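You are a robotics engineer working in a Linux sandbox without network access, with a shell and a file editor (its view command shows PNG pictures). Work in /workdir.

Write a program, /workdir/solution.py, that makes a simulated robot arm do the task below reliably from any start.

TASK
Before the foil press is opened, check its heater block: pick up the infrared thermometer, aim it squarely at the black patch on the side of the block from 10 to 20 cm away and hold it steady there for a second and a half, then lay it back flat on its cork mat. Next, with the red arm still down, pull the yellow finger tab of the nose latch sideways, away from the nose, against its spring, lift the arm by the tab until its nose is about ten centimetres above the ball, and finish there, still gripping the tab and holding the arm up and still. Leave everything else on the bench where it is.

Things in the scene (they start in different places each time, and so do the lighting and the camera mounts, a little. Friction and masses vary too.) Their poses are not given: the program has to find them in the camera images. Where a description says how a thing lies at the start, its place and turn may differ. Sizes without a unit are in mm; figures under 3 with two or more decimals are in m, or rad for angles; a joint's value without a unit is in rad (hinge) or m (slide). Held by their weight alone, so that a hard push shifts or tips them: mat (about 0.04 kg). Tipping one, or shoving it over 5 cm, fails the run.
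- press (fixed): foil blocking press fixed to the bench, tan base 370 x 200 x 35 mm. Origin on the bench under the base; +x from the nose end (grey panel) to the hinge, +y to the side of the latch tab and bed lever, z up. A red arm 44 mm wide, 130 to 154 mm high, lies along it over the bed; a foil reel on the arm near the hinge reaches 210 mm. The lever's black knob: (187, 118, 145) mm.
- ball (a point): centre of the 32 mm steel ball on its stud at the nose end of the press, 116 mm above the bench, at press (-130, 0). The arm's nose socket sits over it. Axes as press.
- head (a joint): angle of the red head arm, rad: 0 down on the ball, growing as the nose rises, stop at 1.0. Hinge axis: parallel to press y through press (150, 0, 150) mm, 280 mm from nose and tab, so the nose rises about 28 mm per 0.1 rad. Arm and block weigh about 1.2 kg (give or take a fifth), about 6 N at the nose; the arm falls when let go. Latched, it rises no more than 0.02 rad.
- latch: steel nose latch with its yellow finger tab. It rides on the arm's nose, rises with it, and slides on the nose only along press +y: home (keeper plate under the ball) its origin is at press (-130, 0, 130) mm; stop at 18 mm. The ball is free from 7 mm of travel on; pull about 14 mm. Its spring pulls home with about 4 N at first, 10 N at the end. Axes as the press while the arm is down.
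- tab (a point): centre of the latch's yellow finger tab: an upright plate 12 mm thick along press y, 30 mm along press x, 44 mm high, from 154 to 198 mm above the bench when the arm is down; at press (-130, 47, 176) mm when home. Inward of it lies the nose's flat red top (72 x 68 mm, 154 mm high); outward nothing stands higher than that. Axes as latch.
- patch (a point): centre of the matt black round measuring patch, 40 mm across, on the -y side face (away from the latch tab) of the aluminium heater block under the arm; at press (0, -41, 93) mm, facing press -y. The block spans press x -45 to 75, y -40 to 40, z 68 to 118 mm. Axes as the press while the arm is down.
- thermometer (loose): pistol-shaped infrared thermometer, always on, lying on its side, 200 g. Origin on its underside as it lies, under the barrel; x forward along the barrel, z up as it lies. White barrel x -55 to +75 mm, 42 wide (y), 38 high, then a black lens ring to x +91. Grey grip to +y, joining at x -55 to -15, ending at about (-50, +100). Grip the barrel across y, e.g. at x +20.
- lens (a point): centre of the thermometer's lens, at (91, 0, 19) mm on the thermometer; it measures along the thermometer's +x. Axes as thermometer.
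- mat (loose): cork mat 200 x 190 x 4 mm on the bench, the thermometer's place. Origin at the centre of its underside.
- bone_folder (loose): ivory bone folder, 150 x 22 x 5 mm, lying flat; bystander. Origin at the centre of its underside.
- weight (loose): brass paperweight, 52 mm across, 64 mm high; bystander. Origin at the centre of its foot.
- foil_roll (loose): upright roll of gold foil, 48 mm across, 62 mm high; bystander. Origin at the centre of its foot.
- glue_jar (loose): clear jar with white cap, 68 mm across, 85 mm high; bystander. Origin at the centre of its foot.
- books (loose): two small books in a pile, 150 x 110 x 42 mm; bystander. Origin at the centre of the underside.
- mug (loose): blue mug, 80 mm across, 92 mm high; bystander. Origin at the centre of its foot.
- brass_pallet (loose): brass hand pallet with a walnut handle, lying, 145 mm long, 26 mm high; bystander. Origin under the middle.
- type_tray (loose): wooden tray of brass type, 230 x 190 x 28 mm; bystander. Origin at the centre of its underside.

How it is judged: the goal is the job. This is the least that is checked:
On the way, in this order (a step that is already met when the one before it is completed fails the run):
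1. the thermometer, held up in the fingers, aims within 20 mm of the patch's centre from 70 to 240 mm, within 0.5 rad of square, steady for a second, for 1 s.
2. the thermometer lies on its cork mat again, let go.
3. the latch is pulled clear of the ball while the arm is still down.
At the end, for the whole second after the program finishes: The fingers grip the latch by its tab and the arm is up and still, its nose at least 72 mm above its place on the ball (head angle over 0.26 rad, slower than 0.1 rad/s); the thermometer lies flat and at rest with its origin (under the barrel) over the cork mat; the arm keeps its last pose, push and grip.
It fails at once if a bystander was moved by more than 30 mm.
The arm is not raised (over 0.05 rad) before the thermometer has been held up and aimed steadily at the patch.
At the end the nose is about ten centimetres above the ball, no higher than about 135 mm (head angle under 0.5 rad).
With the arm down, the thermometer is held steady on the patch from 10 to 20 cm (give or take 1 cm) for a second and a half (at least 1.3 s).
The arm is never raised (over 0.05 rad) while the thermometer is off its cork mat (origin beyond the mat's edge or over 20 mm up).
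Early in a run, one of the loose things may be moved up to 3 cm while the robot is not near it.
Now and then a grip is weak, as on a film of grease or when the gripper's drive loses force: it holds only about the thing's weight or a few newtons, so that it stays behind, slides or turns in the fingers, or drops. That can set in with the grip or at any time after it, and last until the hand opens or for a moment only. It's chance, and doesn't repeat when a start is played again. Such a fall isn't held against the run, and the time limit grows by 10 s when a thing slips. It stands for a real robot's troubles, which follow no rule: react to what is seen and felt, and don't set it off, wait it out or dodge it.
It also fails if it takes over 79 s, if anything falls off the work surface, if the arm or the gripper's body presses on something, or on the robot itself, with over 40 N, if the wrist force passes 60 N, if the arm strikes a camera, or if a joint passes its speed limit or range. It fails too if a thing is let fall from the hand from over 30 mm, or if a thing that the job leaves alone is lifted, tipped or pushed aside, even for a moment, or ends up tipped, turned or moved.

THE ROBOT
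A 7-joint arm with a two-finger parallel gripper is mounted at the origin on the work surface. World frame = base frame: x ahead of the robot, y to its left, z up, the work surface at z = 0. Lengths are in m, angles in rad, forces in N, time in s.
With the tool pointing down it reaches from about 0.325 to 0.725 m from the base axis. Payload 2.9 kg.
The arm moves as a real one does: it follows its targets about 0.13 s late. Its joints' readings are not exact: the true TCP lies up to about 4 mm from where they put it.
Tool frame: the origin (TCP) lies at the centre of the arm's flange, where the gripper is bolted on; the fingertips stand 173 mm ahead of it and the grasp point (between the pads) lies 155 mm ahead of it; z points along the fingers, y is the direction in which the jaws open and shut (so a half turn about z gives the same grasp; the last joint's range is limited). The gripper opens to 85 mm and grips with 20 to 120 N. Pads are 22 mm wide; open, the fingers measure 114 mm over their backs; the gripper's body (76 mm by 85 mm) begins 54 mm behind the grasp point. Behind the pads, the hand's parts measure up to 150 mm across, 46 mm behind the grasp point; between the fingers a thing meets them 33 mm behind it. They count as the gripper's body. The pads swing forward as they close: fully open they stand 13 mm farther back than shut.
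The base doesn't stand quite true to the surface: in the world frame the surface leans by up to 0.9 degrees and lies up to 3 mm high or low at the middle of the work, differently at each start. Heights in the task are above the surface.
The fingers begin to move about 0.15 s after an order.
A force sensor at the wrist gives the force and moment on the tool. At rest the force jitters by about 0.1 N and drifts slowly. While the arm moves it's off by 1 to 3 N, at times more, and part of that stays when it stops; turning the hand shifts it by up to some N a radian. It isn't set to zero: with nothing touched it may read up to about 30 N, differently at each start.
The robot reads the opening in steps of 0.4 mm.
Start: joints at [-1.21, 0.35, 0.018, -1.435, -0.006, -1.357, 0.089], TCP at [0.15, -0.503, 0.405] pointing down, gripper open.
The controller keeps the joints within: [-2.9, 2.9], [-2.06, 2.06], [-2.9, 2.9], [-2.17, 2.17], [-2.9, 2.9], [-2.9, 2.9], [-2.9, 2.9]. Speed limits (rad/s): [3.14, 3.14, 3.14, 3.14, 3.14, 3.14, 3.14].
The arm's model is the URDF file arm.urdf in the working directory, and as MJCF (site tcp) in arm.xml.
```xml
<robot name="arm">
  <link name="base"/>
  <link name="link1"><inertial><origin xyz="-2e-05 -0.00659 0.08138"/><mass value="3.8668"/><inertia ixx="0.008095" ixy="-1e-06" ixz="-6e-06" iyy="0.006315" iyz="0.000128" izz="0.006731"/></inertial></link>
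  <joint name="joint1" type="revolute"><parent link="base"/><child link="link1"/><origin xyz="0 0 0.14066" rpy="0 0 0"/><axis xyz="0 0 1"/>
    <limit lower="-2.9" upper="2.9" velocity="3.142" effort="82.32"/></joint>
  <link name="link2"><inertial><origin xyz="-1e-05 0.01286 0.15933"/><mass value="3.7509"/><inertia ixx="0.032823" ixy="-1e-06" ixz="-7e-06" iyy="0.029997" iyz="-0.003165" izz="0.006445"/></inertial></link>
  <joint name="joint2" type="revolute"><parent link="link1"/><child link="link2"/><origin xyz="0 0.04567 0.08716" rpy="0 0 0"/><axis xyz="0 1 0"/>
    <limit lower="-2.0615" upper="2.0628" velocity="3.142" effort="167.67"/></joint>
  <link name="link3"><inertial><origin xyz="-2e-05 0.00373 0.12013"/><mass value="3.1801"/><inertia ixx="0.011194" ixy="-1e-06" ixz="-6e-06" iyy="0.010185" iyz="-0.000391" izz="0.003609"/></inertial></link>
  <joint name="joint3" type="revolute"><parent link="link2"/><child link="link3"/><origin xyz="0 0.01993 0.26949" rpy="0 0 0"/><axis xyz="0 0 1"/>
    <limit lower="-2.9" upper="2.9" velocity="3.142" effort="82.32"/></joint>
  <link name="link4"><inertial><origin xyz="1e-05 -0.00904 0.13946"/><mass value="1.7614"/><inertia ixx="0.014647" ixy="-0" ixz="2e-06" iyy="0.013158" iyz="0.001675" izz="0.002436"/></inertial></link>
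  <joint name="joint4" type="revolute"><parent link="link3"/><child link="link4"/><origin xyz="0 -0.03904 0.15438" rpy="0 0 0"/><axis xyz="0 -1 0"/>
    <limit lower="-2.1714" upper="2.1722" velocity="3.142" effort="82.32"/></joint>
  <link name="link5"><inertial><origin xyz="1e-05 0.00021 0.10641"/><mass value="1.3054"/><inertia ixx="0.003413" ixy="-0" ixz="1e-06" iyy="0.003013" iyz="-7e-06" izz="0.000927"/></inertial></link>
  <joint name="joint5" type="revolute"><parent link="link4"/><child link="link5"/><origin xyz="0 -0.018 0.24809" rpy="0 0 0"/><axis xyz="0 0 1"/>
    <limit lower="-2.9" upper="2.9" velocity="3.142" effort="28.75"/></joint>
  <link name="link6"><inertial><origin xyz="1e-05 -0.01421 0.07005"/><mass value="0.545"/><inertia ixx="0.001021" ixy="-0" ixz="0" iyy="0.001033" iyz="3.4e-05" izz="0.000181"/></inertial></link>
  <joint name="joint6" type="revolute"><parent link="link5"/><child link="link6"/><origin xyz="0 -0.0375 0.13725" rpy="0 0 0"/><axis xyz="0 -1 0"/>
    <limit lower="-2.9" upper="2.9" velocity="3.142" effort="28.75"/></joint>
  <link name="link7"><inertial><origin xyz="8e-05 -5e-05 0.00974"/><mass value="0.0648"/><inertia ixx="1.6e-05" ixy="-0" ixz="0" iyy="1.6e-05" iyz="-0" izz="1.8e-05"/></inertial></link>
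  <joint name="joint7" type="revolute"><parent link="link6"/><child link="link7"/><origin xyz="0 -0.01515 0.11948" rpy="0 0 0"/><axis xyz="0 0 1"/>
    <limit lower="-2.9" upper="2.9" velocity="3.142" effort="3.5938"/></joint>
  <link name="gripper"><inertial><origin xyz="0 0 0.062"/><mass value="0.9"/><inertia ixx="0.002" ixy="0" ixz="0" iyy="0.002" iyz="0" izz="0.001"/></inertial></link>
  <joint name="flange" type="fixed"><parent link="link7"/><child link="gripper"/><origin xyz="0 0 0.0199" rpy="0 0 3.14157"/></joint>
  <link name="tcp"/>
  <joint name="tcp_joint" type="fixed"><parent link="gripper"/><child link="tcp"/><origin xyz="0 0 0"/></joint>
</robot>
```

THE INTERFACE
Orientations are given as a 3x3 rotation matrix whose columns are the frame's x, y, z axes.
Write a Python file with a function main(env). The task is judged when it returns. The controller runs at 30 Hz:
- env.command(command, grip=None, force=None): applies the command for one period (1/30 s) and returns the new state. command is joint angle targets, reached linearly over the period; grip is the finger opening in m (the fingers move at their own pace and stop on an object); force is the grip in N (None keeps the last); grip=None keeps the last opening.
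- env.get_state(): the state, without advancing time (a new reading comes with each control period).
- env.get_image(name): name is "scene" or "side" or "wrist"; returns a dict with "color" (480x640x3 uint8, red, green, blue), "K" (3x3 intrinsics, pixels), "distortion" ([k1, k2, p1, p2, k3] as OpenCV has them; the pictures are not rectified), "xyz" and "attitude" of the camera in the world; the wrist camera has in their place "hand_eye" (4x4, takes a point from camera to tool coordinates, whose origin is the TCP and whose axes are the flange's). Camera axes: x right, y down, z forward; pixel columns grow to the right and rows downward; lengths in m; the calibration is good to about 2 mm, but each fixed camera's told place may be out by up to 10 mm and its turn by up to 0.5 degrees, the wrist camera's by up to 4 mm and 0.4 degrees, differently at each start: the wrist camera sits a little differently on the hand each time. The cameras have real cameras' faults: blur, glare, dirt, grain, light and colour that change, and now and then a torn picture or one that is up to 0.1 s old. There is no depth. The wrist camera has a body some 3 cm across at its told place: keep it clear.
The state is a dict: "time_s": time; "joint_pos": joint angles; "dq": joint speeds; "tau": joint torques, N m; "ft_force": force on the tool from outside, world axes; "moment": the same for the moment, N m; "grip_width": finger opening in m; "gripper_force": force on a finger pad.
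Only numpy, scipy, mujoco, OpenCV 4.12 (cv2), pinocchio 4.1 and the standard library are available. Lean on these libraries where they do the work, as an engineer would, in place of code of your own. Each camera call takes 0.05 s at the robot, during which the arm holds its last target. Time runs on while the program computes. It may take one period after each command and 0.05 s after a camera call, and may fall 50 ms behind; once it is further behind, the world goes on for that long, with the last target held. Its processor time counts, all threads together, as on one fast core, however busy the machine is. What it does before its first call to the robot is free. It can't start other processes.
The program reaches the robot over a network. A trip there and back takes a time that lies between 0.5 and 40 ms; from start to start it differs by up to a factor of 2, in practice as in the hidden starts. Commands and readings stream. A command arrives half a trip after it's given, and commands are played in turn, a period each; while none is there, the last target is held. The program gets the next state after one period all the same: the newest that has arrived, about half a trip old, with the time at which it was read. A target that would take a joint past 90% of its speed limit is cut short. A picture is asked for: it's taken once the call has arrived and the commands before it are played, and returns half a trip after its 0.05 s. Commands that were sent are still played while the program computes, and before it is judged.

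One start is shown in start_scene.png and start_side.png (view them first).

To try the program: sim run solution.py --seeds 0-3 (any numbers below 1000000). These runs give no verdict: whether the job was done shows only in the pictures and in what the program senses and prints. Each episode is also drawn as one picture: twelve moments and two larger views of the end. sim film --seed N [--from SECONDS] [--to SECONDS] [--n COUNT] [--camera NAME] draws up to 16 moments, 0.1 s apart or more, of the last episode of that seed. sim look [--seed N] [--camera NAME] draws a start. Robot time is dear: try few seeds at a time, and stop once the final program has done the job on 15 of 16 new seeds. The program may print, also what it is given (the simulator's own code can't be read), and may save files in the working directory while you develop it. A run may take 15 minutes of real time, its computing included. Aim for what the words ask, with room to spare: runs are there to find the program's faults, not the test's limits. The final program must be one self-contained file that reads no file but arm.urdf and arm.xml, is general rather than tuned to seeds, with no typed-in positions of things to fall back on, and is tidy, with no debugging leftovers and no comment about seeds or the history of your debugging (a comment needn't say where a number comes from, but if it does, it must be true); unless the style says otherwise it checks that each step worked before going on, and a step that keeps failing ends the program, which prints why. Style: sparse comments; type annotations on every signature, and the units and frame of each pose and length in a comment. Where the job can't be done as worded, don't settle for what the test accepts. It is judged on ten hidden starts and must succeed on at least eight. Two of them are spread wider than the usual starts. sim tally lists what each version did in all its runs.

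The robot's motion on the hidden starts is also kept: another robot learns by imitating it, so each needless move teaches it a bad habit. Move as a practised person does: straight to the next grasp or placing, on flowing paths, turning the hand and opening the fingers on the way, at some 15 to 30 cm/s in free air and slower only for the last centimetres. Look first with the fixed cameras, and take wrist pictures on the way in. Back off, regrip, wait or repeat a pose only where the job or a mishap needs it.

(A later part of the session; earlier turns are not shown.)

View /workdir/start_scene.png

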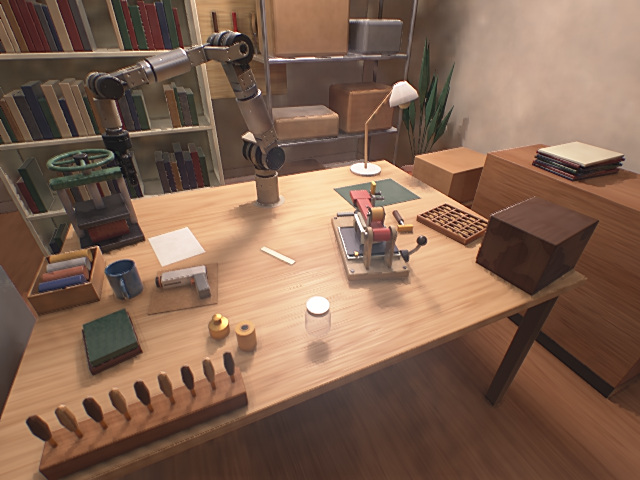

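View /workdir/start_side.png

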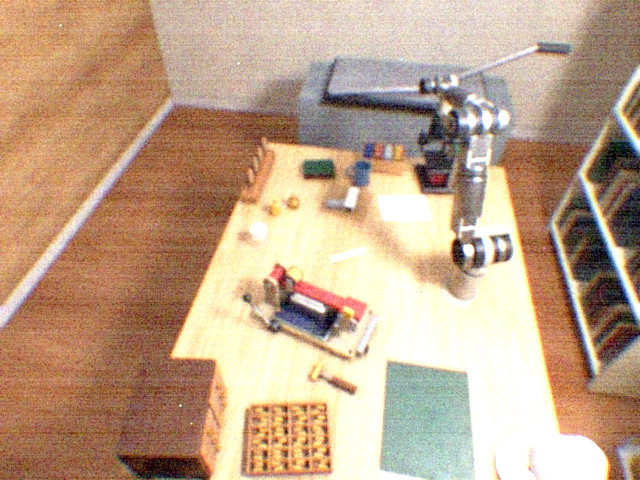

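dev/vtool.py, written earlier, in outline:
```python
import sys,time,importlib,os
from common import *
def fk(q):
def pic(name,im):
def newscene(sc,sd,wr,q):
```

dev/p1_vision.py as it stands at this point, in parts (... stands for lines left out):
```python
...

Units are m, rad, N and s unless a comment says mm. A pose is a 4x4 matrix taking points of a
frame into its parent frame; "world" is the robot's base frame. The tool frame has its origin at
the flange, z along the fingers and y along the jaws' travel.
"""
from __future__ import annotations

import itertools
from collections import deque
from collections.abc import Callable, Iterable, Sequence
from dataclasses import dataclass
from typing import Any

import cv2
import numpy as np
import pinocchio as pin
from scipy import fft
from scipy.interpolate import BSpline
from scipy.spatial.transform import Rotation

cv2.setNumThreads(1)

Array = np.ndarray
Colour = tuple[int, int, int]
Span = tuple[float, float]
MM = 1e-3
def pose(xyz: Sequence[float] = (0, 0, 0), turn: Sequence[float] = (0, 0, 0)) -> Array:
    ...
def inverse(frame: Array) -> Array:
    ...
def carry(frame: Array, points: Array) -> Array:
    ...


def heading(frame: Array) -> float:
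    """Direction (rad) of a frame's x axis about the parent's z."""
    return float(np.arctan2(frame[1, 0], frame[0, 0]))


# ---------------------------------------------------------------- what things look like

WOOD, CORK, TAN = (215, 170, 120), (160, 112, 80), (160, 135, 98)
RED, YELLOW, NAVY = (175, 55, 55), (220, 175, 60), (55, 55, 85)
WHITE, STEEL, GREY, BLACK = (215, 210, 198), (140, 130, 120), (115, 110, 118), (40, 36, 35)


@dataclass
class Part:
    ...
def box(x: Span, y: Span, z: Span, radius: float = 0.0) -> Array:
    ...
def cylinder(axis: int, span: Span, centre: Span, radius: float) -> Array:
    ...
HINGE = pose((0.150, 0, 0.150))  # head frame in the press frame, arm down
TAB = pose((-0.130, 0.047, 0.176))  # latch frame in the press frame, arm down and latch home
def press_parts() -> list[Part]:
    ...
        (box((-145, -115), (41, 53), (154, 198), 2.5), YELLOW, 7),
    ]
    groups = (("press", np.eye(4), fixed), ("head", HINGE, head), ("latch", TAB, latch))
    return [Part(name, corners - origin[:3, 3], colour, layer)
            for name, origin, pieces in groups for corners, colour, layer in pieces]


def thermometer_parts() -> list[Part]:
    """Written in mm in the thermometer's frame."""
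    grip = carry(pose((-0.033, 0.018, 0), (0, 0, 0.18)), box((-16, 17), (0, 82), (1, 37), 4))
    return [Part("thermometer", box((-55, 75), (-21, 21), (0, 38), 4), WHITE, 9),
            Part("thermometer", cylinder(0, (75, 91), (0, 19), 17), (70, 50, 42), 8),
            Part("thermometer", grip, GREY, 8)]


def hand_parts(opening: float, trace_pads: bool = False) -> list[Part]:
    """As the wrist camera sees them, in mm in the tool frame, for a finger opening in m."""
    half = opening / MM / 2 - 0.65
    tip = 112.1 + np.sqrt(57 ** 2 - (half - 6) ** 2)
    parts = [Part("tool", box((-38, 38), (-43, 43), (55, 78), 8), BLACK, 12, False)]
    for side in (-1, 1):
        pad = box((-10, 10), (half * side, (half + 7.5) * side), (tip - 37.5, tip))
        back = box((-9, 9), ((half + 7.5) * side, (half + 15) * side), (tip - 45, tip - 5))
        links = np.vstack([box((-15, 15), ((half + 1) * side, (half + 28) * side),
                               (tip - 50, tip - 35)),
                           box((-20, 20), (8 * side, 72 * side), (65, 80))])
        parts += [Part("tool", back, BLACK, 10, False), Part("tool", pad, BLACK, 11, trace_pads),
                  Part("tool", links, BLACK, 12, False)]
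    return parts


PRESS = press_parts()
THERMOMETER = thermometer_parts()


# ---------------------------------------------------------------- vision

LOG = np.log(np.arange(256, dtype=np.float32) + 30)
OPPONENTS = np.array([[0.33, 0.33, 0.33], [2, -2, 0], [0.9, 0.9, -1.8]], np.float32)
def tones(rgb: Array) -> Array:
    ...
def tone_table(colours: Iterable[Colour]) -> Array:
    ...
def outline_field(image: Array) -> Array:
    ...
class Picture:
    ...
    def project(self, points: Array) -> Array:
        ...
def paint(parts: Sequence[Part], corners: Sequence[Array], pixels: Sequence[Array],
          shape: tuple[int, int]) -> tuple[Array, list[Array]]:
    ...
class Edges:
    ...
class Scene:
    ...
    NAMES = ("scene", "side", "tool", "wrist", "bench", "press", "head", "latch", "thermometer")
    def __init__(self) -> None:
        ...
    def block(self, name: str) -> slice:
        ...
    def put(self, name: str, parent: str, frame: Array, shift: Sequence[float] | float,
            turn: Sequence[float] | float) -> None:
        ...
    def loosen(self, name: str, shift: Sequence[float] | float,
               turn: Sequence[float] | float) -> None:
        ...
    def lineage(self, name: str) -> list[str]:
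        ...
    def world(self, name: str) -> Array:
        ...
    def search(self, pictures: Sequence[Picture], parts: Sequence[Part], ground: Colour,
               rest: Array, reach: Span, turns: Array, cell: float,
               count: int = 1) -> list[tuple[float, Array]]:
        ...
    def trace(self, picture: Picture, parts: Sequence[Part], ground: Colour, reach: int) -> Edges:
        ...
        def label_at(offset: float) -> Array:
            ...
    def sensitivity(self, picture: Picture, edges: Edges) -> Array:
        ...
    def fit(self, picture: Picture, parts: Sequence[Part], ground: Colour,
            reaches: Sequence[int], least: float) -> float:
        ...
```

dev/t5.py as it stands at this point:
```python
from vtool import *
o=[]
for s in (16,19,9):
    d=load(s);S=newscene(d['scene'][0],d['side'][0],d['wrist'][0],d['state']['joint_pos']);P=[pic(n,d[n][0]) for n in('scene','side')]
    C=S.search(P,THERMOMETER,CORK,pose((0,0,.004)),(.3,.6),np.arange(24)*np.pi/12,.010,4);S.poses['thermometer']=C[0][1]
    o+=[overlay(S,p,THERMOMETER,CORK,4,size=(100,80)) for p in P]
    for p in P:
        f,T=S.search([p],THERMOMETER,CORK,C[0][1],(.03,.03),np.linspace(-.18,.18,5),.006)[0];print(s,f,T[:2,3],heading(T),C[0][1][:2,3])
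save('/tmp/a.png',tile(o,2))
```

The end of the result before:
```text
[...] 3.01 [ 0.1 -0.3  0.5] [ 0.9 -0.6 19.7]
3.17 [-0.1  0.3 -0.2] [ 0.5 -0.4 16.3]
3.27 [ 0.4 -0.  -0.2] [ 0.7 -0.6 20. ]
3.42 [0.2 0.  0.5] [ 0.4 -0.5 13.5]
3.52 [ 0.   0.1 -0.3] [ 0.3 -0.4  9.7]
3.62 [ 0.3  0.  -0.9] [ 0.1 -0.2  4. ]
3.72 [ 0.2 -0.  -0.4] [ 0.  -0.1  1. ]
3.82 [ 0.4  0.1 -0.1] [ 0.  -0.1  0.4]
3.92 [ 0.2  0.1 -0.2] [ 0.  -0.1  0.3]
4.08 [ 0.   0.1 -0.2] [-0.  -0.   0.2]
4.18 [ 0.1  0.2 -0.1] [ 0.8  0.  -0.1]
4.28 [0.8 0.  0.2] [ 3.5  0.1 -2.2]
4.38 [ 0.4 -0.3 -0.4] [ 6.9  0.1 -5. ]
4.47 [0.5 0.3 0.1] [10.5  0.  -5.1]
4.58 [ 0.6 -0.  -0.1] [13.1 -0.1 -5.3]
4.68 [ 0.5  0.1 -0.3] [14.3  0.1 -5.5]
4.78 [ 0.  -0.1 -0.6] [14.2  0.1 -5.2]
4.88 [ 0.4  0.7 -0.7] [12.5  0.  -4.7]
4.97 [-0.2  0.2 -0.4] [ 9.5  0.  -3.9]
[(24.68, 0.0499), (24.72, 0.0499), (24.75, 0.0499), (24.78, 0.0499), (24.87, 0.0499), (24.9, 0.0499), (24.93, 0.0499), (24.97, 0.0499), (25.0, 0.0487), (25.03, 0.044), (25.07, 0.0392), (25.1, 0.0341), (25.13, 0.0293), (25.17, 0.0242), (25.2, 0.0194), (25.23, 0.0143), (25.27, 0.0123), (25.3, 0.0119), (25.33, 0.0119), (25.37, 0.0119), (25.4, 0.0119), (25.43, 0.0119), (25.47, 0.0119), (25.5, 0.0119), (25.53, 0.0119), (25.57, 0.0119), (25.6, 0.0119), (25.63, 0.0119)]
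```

```bash
cd /workdir/dev; python - <<'E'
s=open('p1_vision.py').read()
a=s.index("def thermometer_parts");b=s.index("def hand_parts")
s=s[:a]+'''def thermometer_parts(side: int) -> list[Part]:
    """Written in mm in the thermometer's frame; `side` is -1 if it has fallen on its other side."""
    grip = carry(pose((-0.033, 0.018, 0), (0, 0, 0.18)), box((-16, 17), (0, 82), (1, 37), 4))
    return [Part("thermometer", box((-55, 75), (-21, 21), (0, 38), 4), WHITE, 9),
            Part("thermometer", cylinder(0, (75, 91), (0, 19), 17), (70, 50, 42), 8),
            Part("thermometer", grip * (1, side, 1), GREY, 8)]


'''+s[b:]
s=s.replace("THERMOMETER = thermometer_parts()","THERMOMETER, OVERTURNED = thermometer_parts(1), thermometer_parts(-1)")
s=s.replace("import itertools\nfrom collections import deque\nfrom collections.abc import Callable, Iterable, Sequence","import copy\nimport itertools\nfrom collections.abc import Callable, Iterable, Iterator, Sequence")
s=s.replace("from scipy.spatial","from scipy.ndimage import gaussian_filter1d\nfrom scipy.spatial")
s=s.replace('''

# ---------------------------------------------------------------- what things look like''','''

def wrap(angle: float) -> float:
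    return (angle + np.pi) % (2 * np.pi) - np.pi


def ease(share: Array) -> Array:
    share = np.clip(share, 0, 1)
    return share * share * (3 - 2 * share)


class Mishap(Exception):
    """A step went wrong; it may be tried again."""


class Blocked(Mishap):
    """The hand met something on its way."""


class Failure(Exception):
    """The job can't be finished."""


# ---------------------------------------------------------------- what things look like''')
s+='''
    def fit_best(self, picture: Picture, parts: Sequence[Part], ground: Colour, name: str,
                 guesses: Iterable[Array], least: float) -> float:
        """Fit from each of several guesses of one frame's pose and keep the best outcome."""
        outcomes = []
        for guess in guesses:
            trial = copy.deepcopy(self)
            trial.poses[name] = guess
            outcomes.append((trial.fit(picture, parts, ground, (16, 6, 3), least), trial))
        found, best = max(outcomes, key=lambda outcome: outcome[0])
        if found >= least:
            self.poses, self.covariance = best.poses, best.covariance
        return found
'''
open('p1_vision.py','w').write(s)
E
cat > p2_task.py <<'E'


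# ---------------------------------------------------------------- the arm

PERIOD = 1 / 30
GRASP = pose((0, 0, 0.155))  # hand frame (origin between the pads) in the tool frame
DOWN = pose(turn=(np.pi, 0, 0))
UP = np.array([0.0, 0.0, 1.0])
JOINT_LOW = np.array([-2.85, -2.0, -2.85, -2.14, -2.85, -2.85, -2.85])
JOINT_HIGH = np.array([2.85, 2.0, 2.85, -0.2, 2.85, 2.85, 2.85])  # keeps the elbow up
JOINT_SPEED = 2.5  # rad/s
SPEED, ACCELERATION, TURN_RATE = 0.27, 0.7, 1.6  # m/s, m/s^2, rad/s
BUMP = 18.0  # N


def hand_yaw(hand: Array) -> float:
    """Heading (rad) of a hand pose (world frame), unwrapped the way the last joint can turn."""
    azimuth = np.arctan2(hand[1, 3], hand[0, 3])
    return azimuth + wrap(heading(hand) - azimuth)


class Arm:
    """Moves the hand frame along smooth paths in the world frame."""

    def __init__(self, env: Any) -> None:
        self.env = env
        self.model = pin.buildModelFromUrdf("arm.urdf")
        self.data = self.model.createData()
        self.flange = self.model.getFrameId("tcp")
        self.state = env.get_state()
        self.joints = np.array(self.state["joint_pos"])
        self.opening, self.squeeze = 0.085, 40.0

    def hand_at(self, joints: Array) -> Array:
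        pin.framesForwardKinematics(self.model, self.data, joints)
        return self.data.oMf[self.flange].homogeneous @ GRASP

    @property
    def hand(self) -> Array:
        return self.hand_at(self.state["joint_pos"])

    @property
    def target(self) -> Array:
        return self.hand_at(self.joints)

    @property
    def time(self) -> float:
        return self.state["time_s"]

    @property
    def width(self) -> float:
        return self.state["grip_width"]

    @property
    def force(self) -> Array:
        return np.array(self.state["ft_force"])

    def solve(self, hand: Array) -> Array:
        """Joint angles near the last target that put the hand at a pose in the world frame."""
        goal, joints = hand @ inverse(GRASP), self.joints.copy()
        for _ in range(4):
            jacobian = pin.computeFrameJacobian(self.model, self.data, joints, self.flange,
                                                pin.LOCAL_WORLD_ALIGNED)
            now = self.hand_at(joints) @ inverse(GRASP)
            error = np.r_[goal[:3, 3] - now[:3, 3], pin.log3(goal[:3, :3] @ now[:3, :3].T)]
            damped = jacobian.T @ np.linalg.inv(jacobian @ jacobian.T + 1e-4 * np.eye(6))
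            upright = np.array([0, 0, -0.02 * joints[2], 0, 0, 0, 0])
            joints += upright + damped @ (error - jacobian @ upright)
            joints = joints.clip(JOINT_LOW, JOINT_HIGH)
        return joints

    def step(self, hand: Array | None = None) -> None:
        """One control period towards a hand pose in the world frame, or holding the last."""
        if hand is not None:
            change = self.solve(hand) - self.joints
            self.joints = self.joints + change / max(1, abs(change).max() / JOINT_SPEED / PERIOD)
        self.state = self.env.command(self.joints, grip=self.opening, force=self.squeeze)

    def wait(self, seconds: float) -> None:
        for _ in range(round(seconds / PERIOD)):
            self.step()

    def settle(self, tolerance: float) -> None:
        """Let the hand catch up to within `tolerance` (m) of its target."""
        for _ in range(10):
            if np.linalg.norm(self.hand[:3, 3] - self.target[:3, 3]) < tolerance:
                break
            self.step()

    def close(self, width: float) -> None:
        """Wait for the closing fingers to stop, and check that they hold `width` (m)."""
        widths = [self.width]
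        while len(widths) < 45 and (len(widths) < 3 or widths[-3] - widths[-1] > 0.0005
                                    or self.width > width + 0.006):
            self.step()
            widths.append(self.width)
        if abs(self.width - width) > 0.006:
            raise Mishap(f"the fingers stopped at {self.width / MM:.0f} mm, not {width / MM:.0f}")

    def open(self, opening: float) -> None:
        """Open the fingers to `opening` (m) and wait until they are nearly there."""
        self.opening = opening
        for _ in range(30):
            self.step()
            if self.width > opening - 0.008:
                break

    def guard(self, idle: Array, limit: float) -> None:
        """Stop where the hand is if the wrist force has left `idle` by more than `limit` (N)."""
        push = np.linalg.norm(self.force - idle)
        if push > limit:
            self.step(self.hand)
            raise Blocked(f"the hand met {push:.0f} N")

    def travel(self, via: Sequence[Array], goal: Callable[[], Array], straight: float = 0.0,
               speed: float = SPEED) -> Iterator[float]:
        """Glide past the corners `via` (m, world) to `goal()`, yielding the way left (m).

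        The goal may change on the way. The hand starts to turn after `straight` (m).
        """
        start, end = self.target, goal()
        corners = np.array([start[:3, 3], *via, end[:3, 3]])
        degree = min(2, len(corners) - 1)
        knots = np.r_[[0] * degree, np.linspace(0, 1, len(corners) - degree + 1), [1] * degree]
        points = BSpline(knots, corners, degree)(np.linspace(0, 1, 200))
        run = np.r_[0, np.cumsum(np.linalg.norm(np.diff(points, axis=0), axis=1) + 1e-7)]
        done = (run[1:] + run[:-1]) / 2
        left = run[-1] - done
        pace = np.minimum.reduce([np.sqrt(2 * ACCELERATION * np.minimum(done, left)),
                                  0.04 + 2.2 * left, np.full_like(left, speed)])

        yaws = hand_yaw(start), hand_yaw(end)
        leans = [pin.exp3(-yaw * UP) @ frame[:3, :3] for yaw, frame in zip(yaws, (start, end))]
        lean = pin.log3(leans[0].T @ leans[1])
        angle = abs(yaws[1] - yaws[0]) + np.linalg.norm(lean)
        turning = np.array([min(straight, 0.3 * run[-1]), max(run[-1] - 0.07, 0.7 * run[-1])])
        within = (done > turning[0]) & (done < turning[1])
        pace[within] = pace[within].clip(0, np.ptp(turning) * TURN_RATE / (1.5 * angle + 1e-3))

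        times = np.r_[0, np.cumsum(np.diff(run) / pace)]
        ticks = np.arange(-2 * PERIOD, times[-1] + 3 * PERIOD, PERIOD)
        progress = gaussian_filter1d(np.interp(ticks, times, run), 2, mode="nearest")
        progress[-1] = run[-1]
        turned = ease((progress - turning[0]) / np.ptp(turning))

        idle = self.force
        wanted, eased, applied = np.zeros((3, 6))
        for tick in itertools.count():
            if tick >= len(ticks) and abs(wanted - applied)[:3].max() < 0.0003:
                return
            i = min(tick, len(ticks) - 1)
            latest = goal()
            wanted = np.r_[latest[:3, 3] - end[:3, 3], pin.log3(latest[:3, :3] @ end[:3, :3].T)]
            eased = eased + 0.3 * (wanted - eased)
            applied = applied + 0.3 * (eased - applied)
            hand = pose([np.interp(progress[i], run, axis) for axis in points.T] + applied[:3],
                        applied[3:])
            hand[:3, :3] = (hand[:3, :3] @ pin.exp3(np.interp(turned[i], (0, 1), yaws) * UP)
                            @ leans[0] @ pin.exp3(turned[i] * lean))
            self.step(hand)
            self.guard(idle, BUMP)
            idle = idle + 0.02 * (self.force - idle)
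            yield run[-1] - progress[i]

    def move(self, goal: Array, speed: float = SPEED) -> None:
        """Go straight to a hand pose in the world frame."""
        for _ in self.travel([], lambda: goal, speed=speed):
            pass

    def arch(self, goal: Array, height: float) -> list[Array]:
        """Corners of a path that crosses at `height` (m, world) and comes down onto `goal`."""
        start, end = self.target[:3, 3], goal[:3, 3]
        corners = [np.r_[end[:2], height], end + 0.4 * (height - end[2]) * UP]
        if start[2] < height - 0.02:
            corners.insert(0, np.r_[start[:2], height])
        return corners


# ---------------------------------------------------------------- the job

BENCH = pose((0.5, 0, 0))  # middle of the arm's working area, in the world frame
MAT_TOP = 0.004  # m above the bench
BARREL_GRIP = pose((0.016, 0, 0.022))  # where the pads hold it, in the thermometer's frame
BARREL_WIDTH = 0.042
LENS = pose((0.091, 0, 0.019))  # in the thermometer's frame
PATCH = pose((0, -0.041, 0.093), (0, 0, np.pi / 2))  # in the press frame; x points into the block
AIM_RANGE, AIM_TOLERANCE, AIM_TIME = 0.145, 0.008, 1.7  # m, m, s
CARRY_HEIGHT = 0.14  # m, of the hand; the thermometer then clears the mug and the jar
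TAB_GRIP = pose((0, 0.001, 0.003))  # in the latch frame; outward, as the latch yields that way
TAB_WIDTH, TAB_OPENING, PULL = 0.012, 0.045, 0.014  # m
HEAD_ANGLE = 0.36  # rad: the nose is then 0.1 m above the ball
ATTEMPTS = 4


class Job:
    def __init__(self, env: Any) -> None:
        self.env = env
        self.scene = Scene()
        self.arm = Arm(env)
        self.lenses: dict[str, tuple[Array, Array]] = {}
        self.thermometer = THERMOMETER
        self.home: Array | None = None  # the thermometer's place on the mat, in the world frame

        self.scene.put("bench", "world", BENCH, (0, 0, 0.003), (0.008, 0.008, 0))
        self.scene.put("press", "bench", np.eye(4), 0, 0)
        self.scene.put("head", "press", HINGE, 0, 0)
        self.scene.put("latch", "head", inverse(HINGE) @ TAB, 0, 0)
        self.scene.put("thermometer", "bench", np.eye(4), 0, 0)

    def say(self, text: str) -> None:
        print(f"{self.arm.time:5.1f} s  {text}")

    # ------------------------------------------------------------ looking

    def shoot(self, camera: str) -> Picture:
        """Take a picture and note where the tool was when it was exposed."""
        before = self.arm.state
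        shot = self.env.get_image(camera)
        after = self.arm.state = self.env.get_state()
        share = 1 - 0.05 / max(after["time_s"] - before["time_s"], 0.05)
        joints = (1 - share) * before["joint_pos"] + share * after["joint_pos"]
        self.scene.put("tool", "world", self.arm.hand_at(joints) @ inverse(GRASP), 0.0005, 0.001)
        if camera not in self.lenses:
            self.lenses[camera] = cv2.initUndistortRectifyMap(
                shot["K"], shot["distortion"], None, shot["K"], shot["color"].shape[1::-1],
                cv2.CV_16SC2)
            if camera == "wrist":
                self.scene.put(camera, "tool", shot["hand_eye"], 0.002, 0.003)
            else:
                mount = pose(shot["xyz"])
                mount[:3, :3] = shot["attitude"]
                self.scene.put(camera, "world", mount, 0.005, 0.005)
        rgb = cv2.remap(shot["color"], *self.lenses[camera], cv2.INTER_LINEAR)
        return Picture(camera, cv2.GaussianBlur(tones(rgb), (5, 5), 0.8), shot["K"])

    def fingers(self) -> list[Part]:
        return hand_parts(self.arm.width)

    def survey(self) -> None:
        """Find the press and the thermometer, and calibrate the wrist camera on the open pads."""
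        scene = self.scene
        for _ in range(ATTEMPTS):
            if scene.fit(self.shoot("wrist"), hand_parts(self.arm.width, True), WOOD,
                         (20, 6, 3), 0.6) >= 0.6:
                break
        else:
            self.say("the pads can't be made out; using the wrist camera's told place")
        for _ in range(ATTEMPTS):
            pictures = [self.shoot("side"), self.shoot("scene")]
            rough = scene.search(pictures, PRESS, WOOD, np.eye(4), (0.3, 0.5),
                                 np.arange(24) * np.pi / 12, 0.02, 2)
            _, place = max((scene.search(pictures, PRESS, WOOD, guess, (0.04, 0.04),
                                         np.linspace(-0.18, 0.18, 7), 0.008)[0]
                            for _, guess in rough), key=lambda match: match[0])
            scene.put("press", "bench", place, (0.015, 0.015, 0), (0, 0, 0.05))
            found = [scene.fit(picture, PRESS, WOOD, (8, 4, 2), 0.35) for picture in pictures]
            if min(found) >= 0.35 and self.find_thermometer(pictures, [THERMOMETER]):
                return
        raise Failure("the press and the thermometer can't both be seen")

    def find_thermometer(self, pictures: Sequence[Picture], models: Sequence[list[Part]]) -> bool:
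        """Search all of the bench within reach."""
        matches = []
        for parts in models:
            for _, guess in self.scene.search(pictures, parts, CORK, pose((0, 0, MAT_TOP)),
                                              (0.3, 0.6), np.arange(24) * np.pi / 12, 0.01, 3):
                match = self.scene.search(pictures, parts, CORK, guess, (0.018, 0.018),
                                          np.linspace(-0.18, 0.18, 5), 0.006)[0]
                matches.append((*match, parts))
        score, place, self.thermometer = max(matches, key=lambda match: match[0])
        self.scene.put("thermometer", "bench", place, 0.01, 0.05)
        return score > 0.47

    def sight_thermometer(self, afresh: bool) -> bool:
        """Measure the lying thermometer with the wrist camera, searching nearby if `afresh`."""
        scene, picture = self.scene, self.shoot("wrist")
        old = inverse(scene.world("bench")) @ scene.world("thermometer")
        place = pose(old[:3, 3], heading(old) * UP)
        if afresh:
            _, place = scene.search([picture], self.thermometer, CORK, place, (0.06, 0.06),
                                    np.linspace(-0.4, 0.4, 9), 0.005)[0]
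        scene.put("thermometer", "bench", place, 0.008, (0.015, 0.015, 0.06))
        if scene.fit(picture, self.thermometer + self.fingers(), CORK, (16, 6, 3), 0.45) < 0.45:
            scene.poses["thermometer"] = old
            return False
        return True

    def sight_press(self, afresh: bool) -> bool:
        """Measure the press with the wrist camera, searching nearby if `afresh`."""
        scene, picture = self.scene, self.shoot("wrist")
        place = old = scene.poses["press"]
        if afresh:
            _, place = scene.search([picture], PRESS, WOOD, old, (0.03, 0.03), np.zeros(1), 0.004)[0]
        scene.put("press", "bench", place, 0.006, (0.004, 0.004, 0.02))
        if scene.fit(picture, PRESS + self.fingers(), WOOD, (14, 6, 3), 0.33) < 0.33:
            scene.poses["press"] = old
            return False
        return True

    def approach(self, via: Sequence[Array], grasp: Callable[[], Array],
                 sight: Callable[[bool], bool], opening: float) -> None:
        """Go to `grasp()`, correcting it from wrist pictures on the way in."""
        goal, heights, marks = grasp(), [], [0.15, 0.06]  # m of way left at each picture
        self.arm.opening = opening
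        for left in self.arm.travel(via, lambda: goal, 0.05):
            if not marks or left > marks[0]:
                continue
            marks = [mark for mark in marks if mark < left]
            seen = sight(not heights)
            if not seen and not marks:
                seen = any(sight(True) for _ in range(3))
                if not seen and not heights:
                    raise Mishap("the wrist camera doesn't see what is to be gripped")
            if seen:
                goal = grasp()
                heights.append(goal[2, 3])
                goal[2, 3] = max(heights)  # a stale picture on the way down reads too low
        self.arm.settle(0.0015)

    # ------------------------------------------------------------ thermometer

    def barrel_grasp(self, flip: float) -> Array:
        """Hand pose (world) on the lying thermometer; `flip` (rad) picks one of the two."""
        return self.scene.world("thermometer") @ BARREL_GRIP @ pose(turn=flip * UP) @ DOWN

    def choose_flip(self) -> float:
        """The grasp that needs least turning of the hand and stays within the last joint's range."""
        def cost(flip: float) -> float:
            grasp = self.barrel_grasp(flip)
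            aim = self.aim_pose(inverse(grasp) @ self.scene.world("thermometer"))
            yaws = [hand_yaw(p) for p in (self.arm.target, grasp, aim, grasp, self.tab_grasp())]
            twist = max(abs(hand_yaw(p) - np.arctan2(p[1, 3], p[0, 3])) for p in (grasp, aim))
            return abs(np.diff(yaws)).sum() + 20 * max(0, twist - 2.4)
        return min((0, np.pi), key=cost)

    def pick(self) -> None:
        arm, scene = self.arm, self.scene
        flip = self.choose_flip()
        grasp = self.barrel_grasp(flip)
        offset = inverse(grasp) @ arm.target
        astride = abs(offset[0, 3]) < 0.03 and abs(offset[1, 3]) < 0.012 and offset[0, 0] > 0.98
        height = np.clip(arm.target[2, 3], 0.11, 0.19)
        self.approach([] if astride else arm.arch(grasp, height), lambda: self.barrel_grasp(flip),
                      self.sight_thermometer, 0.085)
        arm.opening, arm.squeeze = 0.0, 60.0
        arm.step()
        if self.home is None:
            self.anchor_cameras()
        lying = inverse(arm.target) @ scene.world("thermometer")
        arm.close(BARREL_WIDTH)

        # Closing centres the barrel between the pads and squares it to them.
        held = DOWN @ pose(turn=flip * UP)
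        held[:3, 3] = lying[0, 3], 0, lying[2, 3]
        scene.put("thermometer", "tool", GRASP @ held, 0, 0)

    def anchor_cameras(self) -> None:
        """Correct the fixed cameras, and so the press, by the thermometer under the hand."""
        scene = self.scene
        pictures = [self.shoot(camera) for camera in ("wrist", "scene", "side")]
        place = scene.poses["thermometer"]
        scene.put("thermometer", "bench", pose((*place[:2, 3], MAT_TOP), heading(place) * UP),
                  (0.004, 0.004, 0.001), (0.005, 0.005, 0.03))
        parts = self.thermometer + hand_parts(0.08)
        if scene.fit(pictures[0], parts, CORK, (14, 6, 3), 0.45) >= 0.45:
            for picture in pictures[1:]:
                scene.fit(picture, parts, CORK, (6, 3, 2), 0.45)
        self.home = scene.world("thermometer")

    def held(self) -> Array:
        """The thermometer's pose in the hand frame."""
        return inverse(GRASP) @ self.scene.poses["thermometer"]

    def droop(self) -> float:
        """How far (rad) the barrel has turned in the fingers; positive with its rear end down."""
        return float(np.arcsin(-self.held()[2, 0]))

    def check_barrel(self) -> None:
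        if self.arm.width < BARREL_WIDTH - 0.012:
            raise Mishap("the thermometer slipped out of the fingers")

    def sight_held(self) -> bool:
        """Measure how the thermometer sits in the fingers."""
        scene = self.scene
        for _ in range(2):
            picture, old = self.shoot("wrist"), scene.poses["thermometer"]
            self.check_barrel()
            parts = self.thermometer + self.fingers()
            scene.put("thermometer", "tool", old, (0.003, 0.001, 0.003), (0.02, 0.04, 0.01))
            if scene.fit(picture, parts, CORK, (10, 4, 3), 0.55) >= 0.55:
                return True
            scene.loosen("thermometer", (0.008, 0, 0.008), (0.03, 0.12, 0))
            guesses = [old @ BARREL_GRIP @ pose(turn=(0, self.droop() - angle, 0))
                       @ inverse(BARREL_GRIP) for angle in np.arange(-0.15, 0.95, 0.15)]
            if scene.fit_best(picture, parts, CORK, "thermometer", guesses, 0.45) >= 0.45:
                return True
        return False

    def aim_pose(self, held: Array) -> Array:
        """Hand pose (world) that aims a thermometer sitting at `held` (hand frame) at the patch."""
        return self.scene.world("press") @ PATCH @ pose((-AIM_RANGE, 0, 0)) @ inverse(held @ LENS)

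    def aim_error(self) -> Array:
        """Range error and the spot's offsets from the patch's centre (m, patch frame)."""
        lens = inverse(self.scene.world("press") @ PATCH) @ self.arm.hand @ self.held() @ LENS
        spot = lens[:3, 3] - lens[:3, 0] * lens[0, 3] / lens[0, 0]
        return np.r_[-lens[0, 3] - AIM_RANGE, spot[1:]]

    def measure(self) -> bool:
        """Carry the thermometer to the patch and hold it there; false if the grip won't do."""
        arm = self.arm
        aim = self.aim_pose(self.held())
        via = [np.r_[p[:2, 3], CARRY_HEIGHT] for p in (arm.target, aim)]
        checked = False
        for _ in arm.travel(via, lambda: aim, 0.07):
            self.check_barrel()
            if not checked and arm.hand[2, 3] > 0.06:
                checked = True
                if not self.sight_held() or abs(self.droop()) > 0.15:
                    return False
                aim = self.aim_pose(self.held())
        for _ in range(2):
            arm.settle(0.001)
            if self.hold_aim():
                return True
            if abs(self.droop()) > 0.15:
                break
            self.say("the aim has shifted; aiming again")
            arm.move(self.aim_pose(self.held()))
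        return False

    def hold_aim(self) -> bool:
        start = self.arm.time
        while self.sight_held():
            error = self.aim_error()
            if np.linalg.norm(error[1:]) > AIM_TOLERANCE or abs(error[0]) > 0.02:
                break
            if self.arm.time - start >= AIM_TIME - 0.1:
                self.say(f"held on the patch from {(AIM_RANGE + error[0]) / MM:.0f} mm, "
                         f"{np.linalg.norm(error[1:]) / MM:.1f} mm off its centre")
                return True
            self.arm.wait(min(0.45, AIM_TIME - 0.1 - self.arm.time + start))
        return False

    def set_down_poses(self) -> tuple[Array, Array]:
        """Hand poses (world) at which the thermometer first touches its place, and lies flat."""
        held = self.held()
        square = DOWN @ pose(turn=(0, 0, 0 if held[0, 0] > 0 else np.pi))
        pinch = inverse(held)[:3, 3]
        flat = self.home @ pose((*pinch[:2], max(pinch[2], 0.018) + 0.001)) @ inverse(square)
        end = np.array([-0.055 if self.droop() > 0 else 0.075, 0, 0])
        touch = flat.copy()
        if abs(self.droop()) > 0.06:
            touch[:3, 3] += carry(self.home, end) - carry(flat @ held, end)
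        return touch, flat

    def lay_back(self) -> None:
        arm = self.arm
        touch, flat = self.set_down_poses()
        far = np.linalg.norm(arm.target[:2, 3] - touch[:2, 3]) > 0.04
        via = arm.arch(touch, CARRY_HEIGHT + touch[2, 3] - flat[2, 3]) if far else []
        checked, left = False, np.inf
        try:
            for left in arm.travel(via, lambda: touch):
                self.check_barrel()
                if not checked and left < 0.07:
                    checked = True
                    self.sight_held()
                    touch, flat = self.set_down_poses()
            if touch[2, 3] > flat[2, 3]:
                arm.squeeze = 20.0  # lets it swing flat between the pads
                arm.move(flat, 0.06)
            arm.settle(0.001)
        except Blocked:
            if left > 0.04:
                raise
        arm.open(0.07)
        self.scene.put("thermometer", "bench", inverse(self.scene.world("bench")) @ self.home, 0, 0)
        if not any(self.sight_thermometer(afresh) for afresh in (False, True)):
            raise Mishap("the thermometer isn't where it was laid")

    def lies_on_mat(self) -> bool:
        offset = inverse(self.home) @ self.scene.world("thermometer")
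        return (np.linalg.norm(offset[:2, 3]) < 0.035 and abs(offset[2, 3]) < 0.008
                and offset[2, 2] > 0.995)

    def find_again(self) -> None:
        """After a mishap: let go, and find the thermometer wherever it has come to lie."""
        arm = self.arm
        if self.scene.parents["thermometer"] == "tool" and arm.width > BARREL_WIDTH - 0.012:
            self.lay_back()
            return
        arm.open(0.085)
        if self.sight_thermometer_below():
            return
        above = arm.target
        above[2, 3] = max(above[2, 3], 0.2)
        arm.move(above)
        for _ in range(ATTEMPTS):
            if self.sight_thermometer_below() or self.find_thermometer(
                    [self.shoot("side"), self.shoot("scene")], [THERMOMETER, OVERTURNED]):
                return
        raise Failure("the thermometer can't be found")

    def sight_thermometer_below(self) -> bool:
        """Search the bench under the hand with the wrist camera."""
        scene, picture = self.scene, self.shoot("wrist")
        below = pose((*(inverse(scene.world("bench")) @ self.arm.hand)[:2, 3], MAT_TOP / 2))
        for parts in (THERMOMETER, OVERTURNED):
            for _, place in scene.search([picture], parts, CORK, below, (0.14, 0.14),
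                                         np.arange(36) * np.pi / 18, 0.006, 2):
                scene.put("thermometer", "bench", place, (0.008, 0.008, 0.004), (0.03, 0.03, 0.1))
                if scene.fit(picture, parts + self.fingers(), CORK, (20, 8, 3), 0.55) >= 0.55:
                    self.thermometer = parts
                    return True
        return False

    def check_heater(self) -> None:
        measured = False
        for _ in range(ATTEMPTS):
            try:
                self.pick()
                measured = measured or self.measure()
                if not measured:
                    self.say("the thermometer turned in the fingers; laying it down to regrip")
                self.lay_back()
            except Mishap as mishap:
                self.say(str(mishap))
                self.find_again()
            if measured and self.lies_on_mat():
                self.say("the thermometer is back on its mat")
                return
        raise Failure("the heater block check kept going wrong")

    # ------------------------------------------------------------ latch and head

    def tab_grasp(self) -> Array:
        """Hand pose (world) on the tab, with the latch home and the head as last seen."""
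        return self.scene.world("head") @ inverse(HINGE) @ TAB @ TAB_GRIP @ DOWN

    def head_angle(self) -> float:
        return float(pin.log3(self.scene.poses["head"][:3, :3])[1])

    def latch_travel(self) -> float:
        return float((HINGE @ self.scene.poses["latch"] - TAB)[1, 3])

    def sight_head(self, angles: Iterable[float], travel: float) -> bool:
        """Measure head angle and latch travel, starting from guesses of them (rad, m)."""
        scene = self.scene
        guesses = [HINGE @ pose(turn=(0, angle, 0)) for angle in angles]
        for _ in range(3):
            picture = self.shoot("wrist")
            scene.loosen("tool", 0.001, 0.002)
            scene.put("head", "press", guesses[0], 0, (0, 0.02, 0))
            scene.put("latch", "head", inverse(HINGE) @ TAB @ pose((0, travel, 0)), (0, 0.004, 0), 0)
            if scene.fit_best(picture, PRESS + self.fingers(), WOOD, "head", guesses, 0.33) >= 0.33:
                return True
        return False

    def check_tab(self) -> None:
        if self.arm.width < TAB_WIDTH / 2:
            raise Mishap("the tab slipped out of the fingers")

    def grip_tab(self, first: bool) -> None:
        arm, grasp = self.arm, self.tab_grasp()
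        if first:
            self.approach(arm.arch(grasp, grasp[2, 3] + 0.14), self.tab_grasp, self.sight_press,
                          0.06)
        else:
            clear = arm.target[2, 3] > grasp[2, 3] + 0.06
            for _ in arm.travel([(grasp @ pose((0, 0, -0.05)))[:3, 3]] * clear, lambda: grasp):
                pass
            arm.settle(0.0015)
        arm.opening, arm.squeeze = 0.0, 60.0
        arm.step()
        if first:
            self.sight_press(False)
        arm.close(TAB_WIDTH)

    def pull_latch(self) -> None:
        arm = self.arm
        head = self.scene.world("head")
        travel = (inverse(head) @ arm.target)[1, 3] - TAB[1, 3]
        for _ in range(2):
            arm.move(pose(head[:3, 1] * (PULL - travel)) @ arm.target, 0.04)
            arm.settle(0.0015)
            self.check_tab()
            if not self.sight_head([self.head_angle()], PULL):
                raise Mishap("the latch can't be made out")
            travel = self.latch_travel()
            if PULL - 0.003 < travel < PULL + 0.003:
                self.say(f"latch pulled {travel / MM:.1f} mm")
                return
        raise Mishap(f"the latch stands at {travel / MM:.1f} mm")

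    def swing(self, angle: float) -> None:
        """Carry the gripped tab round the hinge by `angle` (rad, positive up)."""
        arm, hinge = self.arm, self.scene.world("press") @ HINGE
        start, idle = inverse(hinge) @ arm.target, arm.force
        ticks = round((0.4 + 2.4 * abs(angle)) / PERIOD)
        for share in ease(np.arange(1, ticks + 1) / ticks):
            arm.step(hinge @ pose(turn=(0, share * angle, 0)) @ start)
            self.check_tab()
            arm.guard(idle, 30.0)
        arm.settle(0.001)

    def hand_angle(self) -> float:
        """Head angle (rad) at which the tab would sit properly in the hand."""
        hinge = self.scene.world("press") @ HINGE
        x, _, z = (inverse(hinge) @ self.arm.hand)[:3, 3]
        x0, _, z0 = (inverse(HINGE) @ TAB @ TAB_GRIP)[:3, 3]
        return float(np.arctan2(z, -x) - np.arctan2(z0, -x0))

    def sight_carried_head(self) -> bool:
        return self.sight_head(self.hand_angle() - np.array([0, 0.04, 0.08, 0.12]), PULL)

    def confirm_raised(self) -> None:
        angles = []
        for _ in range(2):
            self.arm.wait(0.15)
            self.check_tab()
            if not self.sight_carried_head():
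                raise Mishap("the raised arm can't be made out")
            angles.append(self.head_angle())
        if self.hand_angle() - angles[1] > 0.03 or abs(angles[1] - angles[0]) > 0.008:
            raise Mishap("the tab is sliding in the fingers")
        self.say(f"holding the arm at {angles[1]:.3f} rad, "
                 f"its nose {280 * np.sin(angles[1]):.0f} mm above the ball")

    def let_head_down(self) -> None:
        """After a mishap: lower the head if it is still held, let go, and see where it rests."""
        arm = self.arm
        if TAB_WIDTH / 2 < arm.width < 2 * TAB_WIDTH:
            try:
                self.swing(-self.head_angle() if self.sight_carried_head() else -self.hand_angle())
            except Mishap as mishap:
                self.say(str(mishap))
        arm.open(0.06)
        if not self.sight_head(np.arange(0, 0.22, 0.03), 0):
            raise Failure("the press's arm can't be made out")

    def raise_head(self) -> None:
        for attempt in range(ATTEMPTS):
            try:
                self.grip_tab(attempt == 0)
                self.pull_latch()
                self.swing(HEAD_ANGLE - self.head_angle())
                self.confirm_raised()
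                return
            except Mishap as mishap:
                self.say(str(mishap))
                self.let_head_down()
        raise Failure("lifting the arm by its tab kept going wrong")


def main(env: Any) -> None:
    job = Job(env)
    try:
        job.survey()
        job.check_heater()
        job.raise_head()
    except (Failure, Mishap) as reason:
        job.say(f"giving up: {reason}")
E
cat > trace.py <<'E'


# ======== dev instrumentation
import pickle, time, os
_main=main; LOGS={'cmd':[],'fit':[],'say':[],'search':[]}; _J=[None]; _cur={}
class _Env:
    def __init__(s,e): s.e=e
    def get_state(s): return s.e.get_state()
    def get_image(s,n):
        im=s.e.get_image(n);_cur['im']=im;return im
    def command(s,q,grip=None,force=None):
        st=s.e.command(q,grip=FAULT(s,grip),force=force);LOGS['cmd'].append((np.array(q),grip,st));return st
def FAULT(s,grip): return grip
_shoot=Job.shoot
def shoot(self,c):
    _J[0]=self;p=_shoot(self,c);p.raw=_cur['im'];p.t=self.arm.time;return p
Job.shoot=shoot
_fit=Scene.fit
def fit(self,p,parts,g,r,least):
    b=dict(self.poses);cov=self.covariance.copy();f=_fit(self,p,parts,g,r,least)
    import sys
    fr=sys._getframe(1);who=fr.f_code.co_name
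    if who=='fit_best': who=fr.f_back.f_code.co_name+'*'
    LOGS['fit'].append(dict(t=p.t,who=who,cam=p.camera,raw=p.raw,parts=[tuple(vars(x).values()) for x in parts],g=g,r=r,least=least,f=f,before=b,cov=cov,after=dict(self.poses),parents=dict(self.parents)))
    return f
Scene.fit=fit
def main(env):
    try:_main(_Env(env))
    finally:
        fn='data/run_%d_%d.pkl'%(time.time(),os.getpid());pickle.dump(LOGS,open(fn,'wb'));print(fn)
E
cat > go.sh <<'E'
#!/bin/bash
# usage: go.sh seeds [extra file]
cd /workdir; [ -f dev/p2_task.py ] && cat dev/p1_vision.py dev/p2_task.py > solution.py
cat solution.py dev/trace.py $2 > dev/traced.py
sim run dev/traced.py --seeds $1 | tee /tmp/last.txt
python - <<'P'
import re,os
s=None
for l in open('/tmp/last.txt'):
    m=re.match(r'seed (\d+):',l)
    if m:s=m[1]
    m=re.search(r'data/run_\S+pkl',l)
    if m: os.rename(m[0],'data/ep%s.pkl'%s)
P
E
chmod +x go.sh
cat > show.py <<'E'
import os;os.environ['MOD']='solution'
from vtool import *
def ep(s): return pickle.load(open('/workdir/data/ep%s.pkl'%s,'rb'))
def sc(f,key='after'):
    S=Scene();S.poses=dict(f[key]);S.parents=dict(f['parents']);S.covariance=f['cov'].copy();return S
def best(L):
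    out=[]
    for f in L['fit']:
        if out and out[-1]['t']==f['t'] and out[-1]['who']==f['who'] and out[-1]['cam']==f['cam']:
            if f['f']>out[-1]['f']: out[-1]=f
        else: out.append(f)
    return out
if __name__=='__main__':
    L=ep(sys.argv[1]);o=[]
    for f in best(L):
        S=sc(f);T=S.world('thermometer') if f['parents']['thermometer']!='tool' else inverse(GRASP)@f['after']['thermometer'];P=S.world('press')
        print('%5.2f %-18s %-5s %.2f'%(f['t'],f['who'],f['cam'],f['f']),'T',(T[:3,3]*1e3).round(1),np.round([T[2,0],T[2,1],heading(T)],3),'P',(P[:3,3]*1e3).round(1),pin.log3(P[:3,:3]).round(3),'tab',(S.world('latch')[:3,3]*1e3).round(1))
        p=pic(f['cam'],f['raw']);parts=[Part(*x) for x in f['parts']]
        im=overlay(S,p,parts,f['g']) if f['cam']=='wrist' else overlay(S,p,parts,f['g'],4,size=(160,120))
        cv2.putText(im,'%.1f %s %.2f'%(f['t'],f['who'],f['f']),(5,25),0,.8,(0,255,255),2);o.append(cv2.resize(im,(480,360),interpolation=cv2.INTER_AREA))
    a,b=(int(x) for x in sys.argv[2:4]) if len(sys.argv)>2 else (0,20)
    save('/tmp/a.png',tile(o[a:b],4))
E
./go.sh 3; python show.py 3 0 24
```

```text
seed 3: ran (19.83 s, 0.27 s of it while the program computed)
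  peaks (forces smoothed over 0.04 s; joint_speed as a share of its limit): {'wrist_N': 20.52, 'joint_speed': 0.47}
  printed:
      7.7 s  held on the patch from 145 mm, 0.1 mm off its centre
     10.3 s  the thermometer is back on its mat
     16.4 s  latch pulled 12.6 mm
     18.4 s  holding the arm at 0.337 rad, its nose 93 mm above the ball
    data/run_1799221086_13814.pkl
seed 3 drawn, picture: /workdir/pics/film_27_3.png
1 run
 0.05 survey             wrist 1.00 T [500.   0.   0.] [0. 0. 0.] P [500.   0.   0.] [0. 0. 0.] tab [370.  47. 176.]
 0.11 survey             side  0.52 T [500.   -0.   -0.8] [ 0.004 -0.     0.   ] P [516.4 204.7  -0.8] [-0.    -0.004 -0.06 ] tab [388.9 259.5 174.7]
 0.16 survey             scene 0.60 T [500.   -0.   -0.9] [ 0.011 -0.     0.   ] P [518.2 209.5  -0.8] [-0.    -0.011 -0.042] tab [388.3 261.9 173.8]
 2.05 sight_thermometer  wrist 0.71 T [ 438.4 -238.1   -2.3] [-0.007 -0.001  1.418] P [517.8 209.6  -1.4] [-0.001 -0.01  -0.042] tab [388.1 262.1 173.3]
 2.48 sight_thermometer  wrist 0.82 T [ 438.1 -238.6   -1.9] [ 0.005 -0.016  1.413] P [518.  209.6  -1.3] [-0.    -0.011 -0.042] tab [388.2 262.  173.3]
 3.36 anchor_cameras     wrist 0.57 T [ 437.7 -238.6   -2.8] [ 0.013 -0.011  1.416] P [518.4 210.4  -2.1] [ 0.008 -0.012 -0.041] tab [388.4 261.5 172.8]
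 3.42 anchor_cameras     scene 0.93 T [ 437.7 -238.6   -2.8] [ 0.013 -0.011  1.416] P [517.7 214.7  -1.5] [ 0.009 -0.011 -0.042] tab [387.7 265.7 173.4]
 3.47 anchor_cameras     side  0.50 T [ 437.7 -238.7   -2.8] [ 0.011 -0.011  1.416] P [513.6 216.8  -2.8] [ 0.006 -0.011 -0.041] tab [383.7 268.1 172. ]
 4.45 sight_held         wrist 0.61 T [14.5  0.3 23.8] [-0.041 -0.014  3.137] P [513.6 216.8  -2.8] [ 0.006 -0.011 -0.041] tab [383.6 268.1 172. ]
 6.17 sight_held         wrist 0.57 T [14.2  0.5 25.2] [-0.048 -0.028  3.137] P [513.6 216.8  -2.8] [ 0.006 -0.011 -0.041] tab [383.6 268.1 172. ]
 6.69 sight_held         wrist 0.58 T [14.1  0.7 25.3] [-0.05  -0.035  3.137] P [513.6 216.8  -2.8] [ 0.006 -0.011 -0.041] tab [383.6 268.1 172. ]
 7.21 sight_held         wrist 0.57 T [14.1  0.7 25.5] [-0.05  -0.039  3.137] P [513.6 216.8  -2.8] [ 0.006 -0.011 -0.041] tab [383.6 268.1 172. ]
 7.73 sight_held         wrist 0.56 T [14.1  0.7 25.7] [-0.049 -0.041  3.136] P [513.6 216.8  -2.8] [ 0.006 -0.012 -0.041] tab [383.6 268.1 172. ]
 8.98 sight_held         wrist 0.65 T [14.2  1.  24.8] [-0.053 -0.047  3.134] P [513.6 216.8  -2.8] [ 0.006 -0.012 -0.041] tab [383.6 268.1 172. ]
10.27 sight_thermometer  wrist 0.60 T [ 437.7 -239.1   -2.2] [ 0.019 -0.006  1.418] P [513.6 216.9  -2.4] [ 0.007 -0.011 -0.041] tab [383.7 268.  172.5]
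12.99 sight_press        wrist 0.44 T [ 437.7 -239.    -2.2] [ 0.02  -0.005  1.418] P [510.7 220.9  -3.7] [ 0.01  -0.012 -0.015] tab [379.4 268.2 171.2]
13.41 sight_press        wrist 0.43 T [ 437.7 -239.1   -2.2] [ 0.018 -0.007  1.418] P [509.8 217.8  -5.7] [ 0.003 -0.015 -0.021] tab [378.1 267.  168.4]
14.30 sight_press        wrist 0.50 T [ 437.7 -239.1   -2.2] [ 0.019 -0.007  1.418] P [509.7 216.3  -5.2] [ 0.005 -0.017 -0.031] tab [378.2 266.5 168.8]
15.68 sight_head*        wrist 0.51 T [ 437.7 -239.1   -2.2] [ 0.019 -0.008  1.418] P [509.8 216.2  -5.2] [ 0.004 -0.018 -0.031] tab [378.4 275.2 168.7]
16.43 sight_head*        wrist 0.47 T [ 437.7 -239.1   -2.2] [ 0.019 -0.008  1.418] P [509.9 216.2  -5.2] [ 0.004 -0.019 -0.031] tab [378.5 279.1 168.5]
18.23 sight_head*        wrist 0.46 T [ 437.7 -239.    -2.3] [ 0.019 -0.008  1.418] P [509.8 216.2  -5.5] [ 0.005 -0.017 -0.03 ] tab [401.7 281.3 260.4]
18.41 sight_head*        wrist 0.46 T [ 437.8 -239.    -2.4] [ 0.02  -0.008  1.418] P [509.7 216.2  -5.8] [ 0.005 -0.015 -0.03 ] tab [401.9 281.2 260.1]
```

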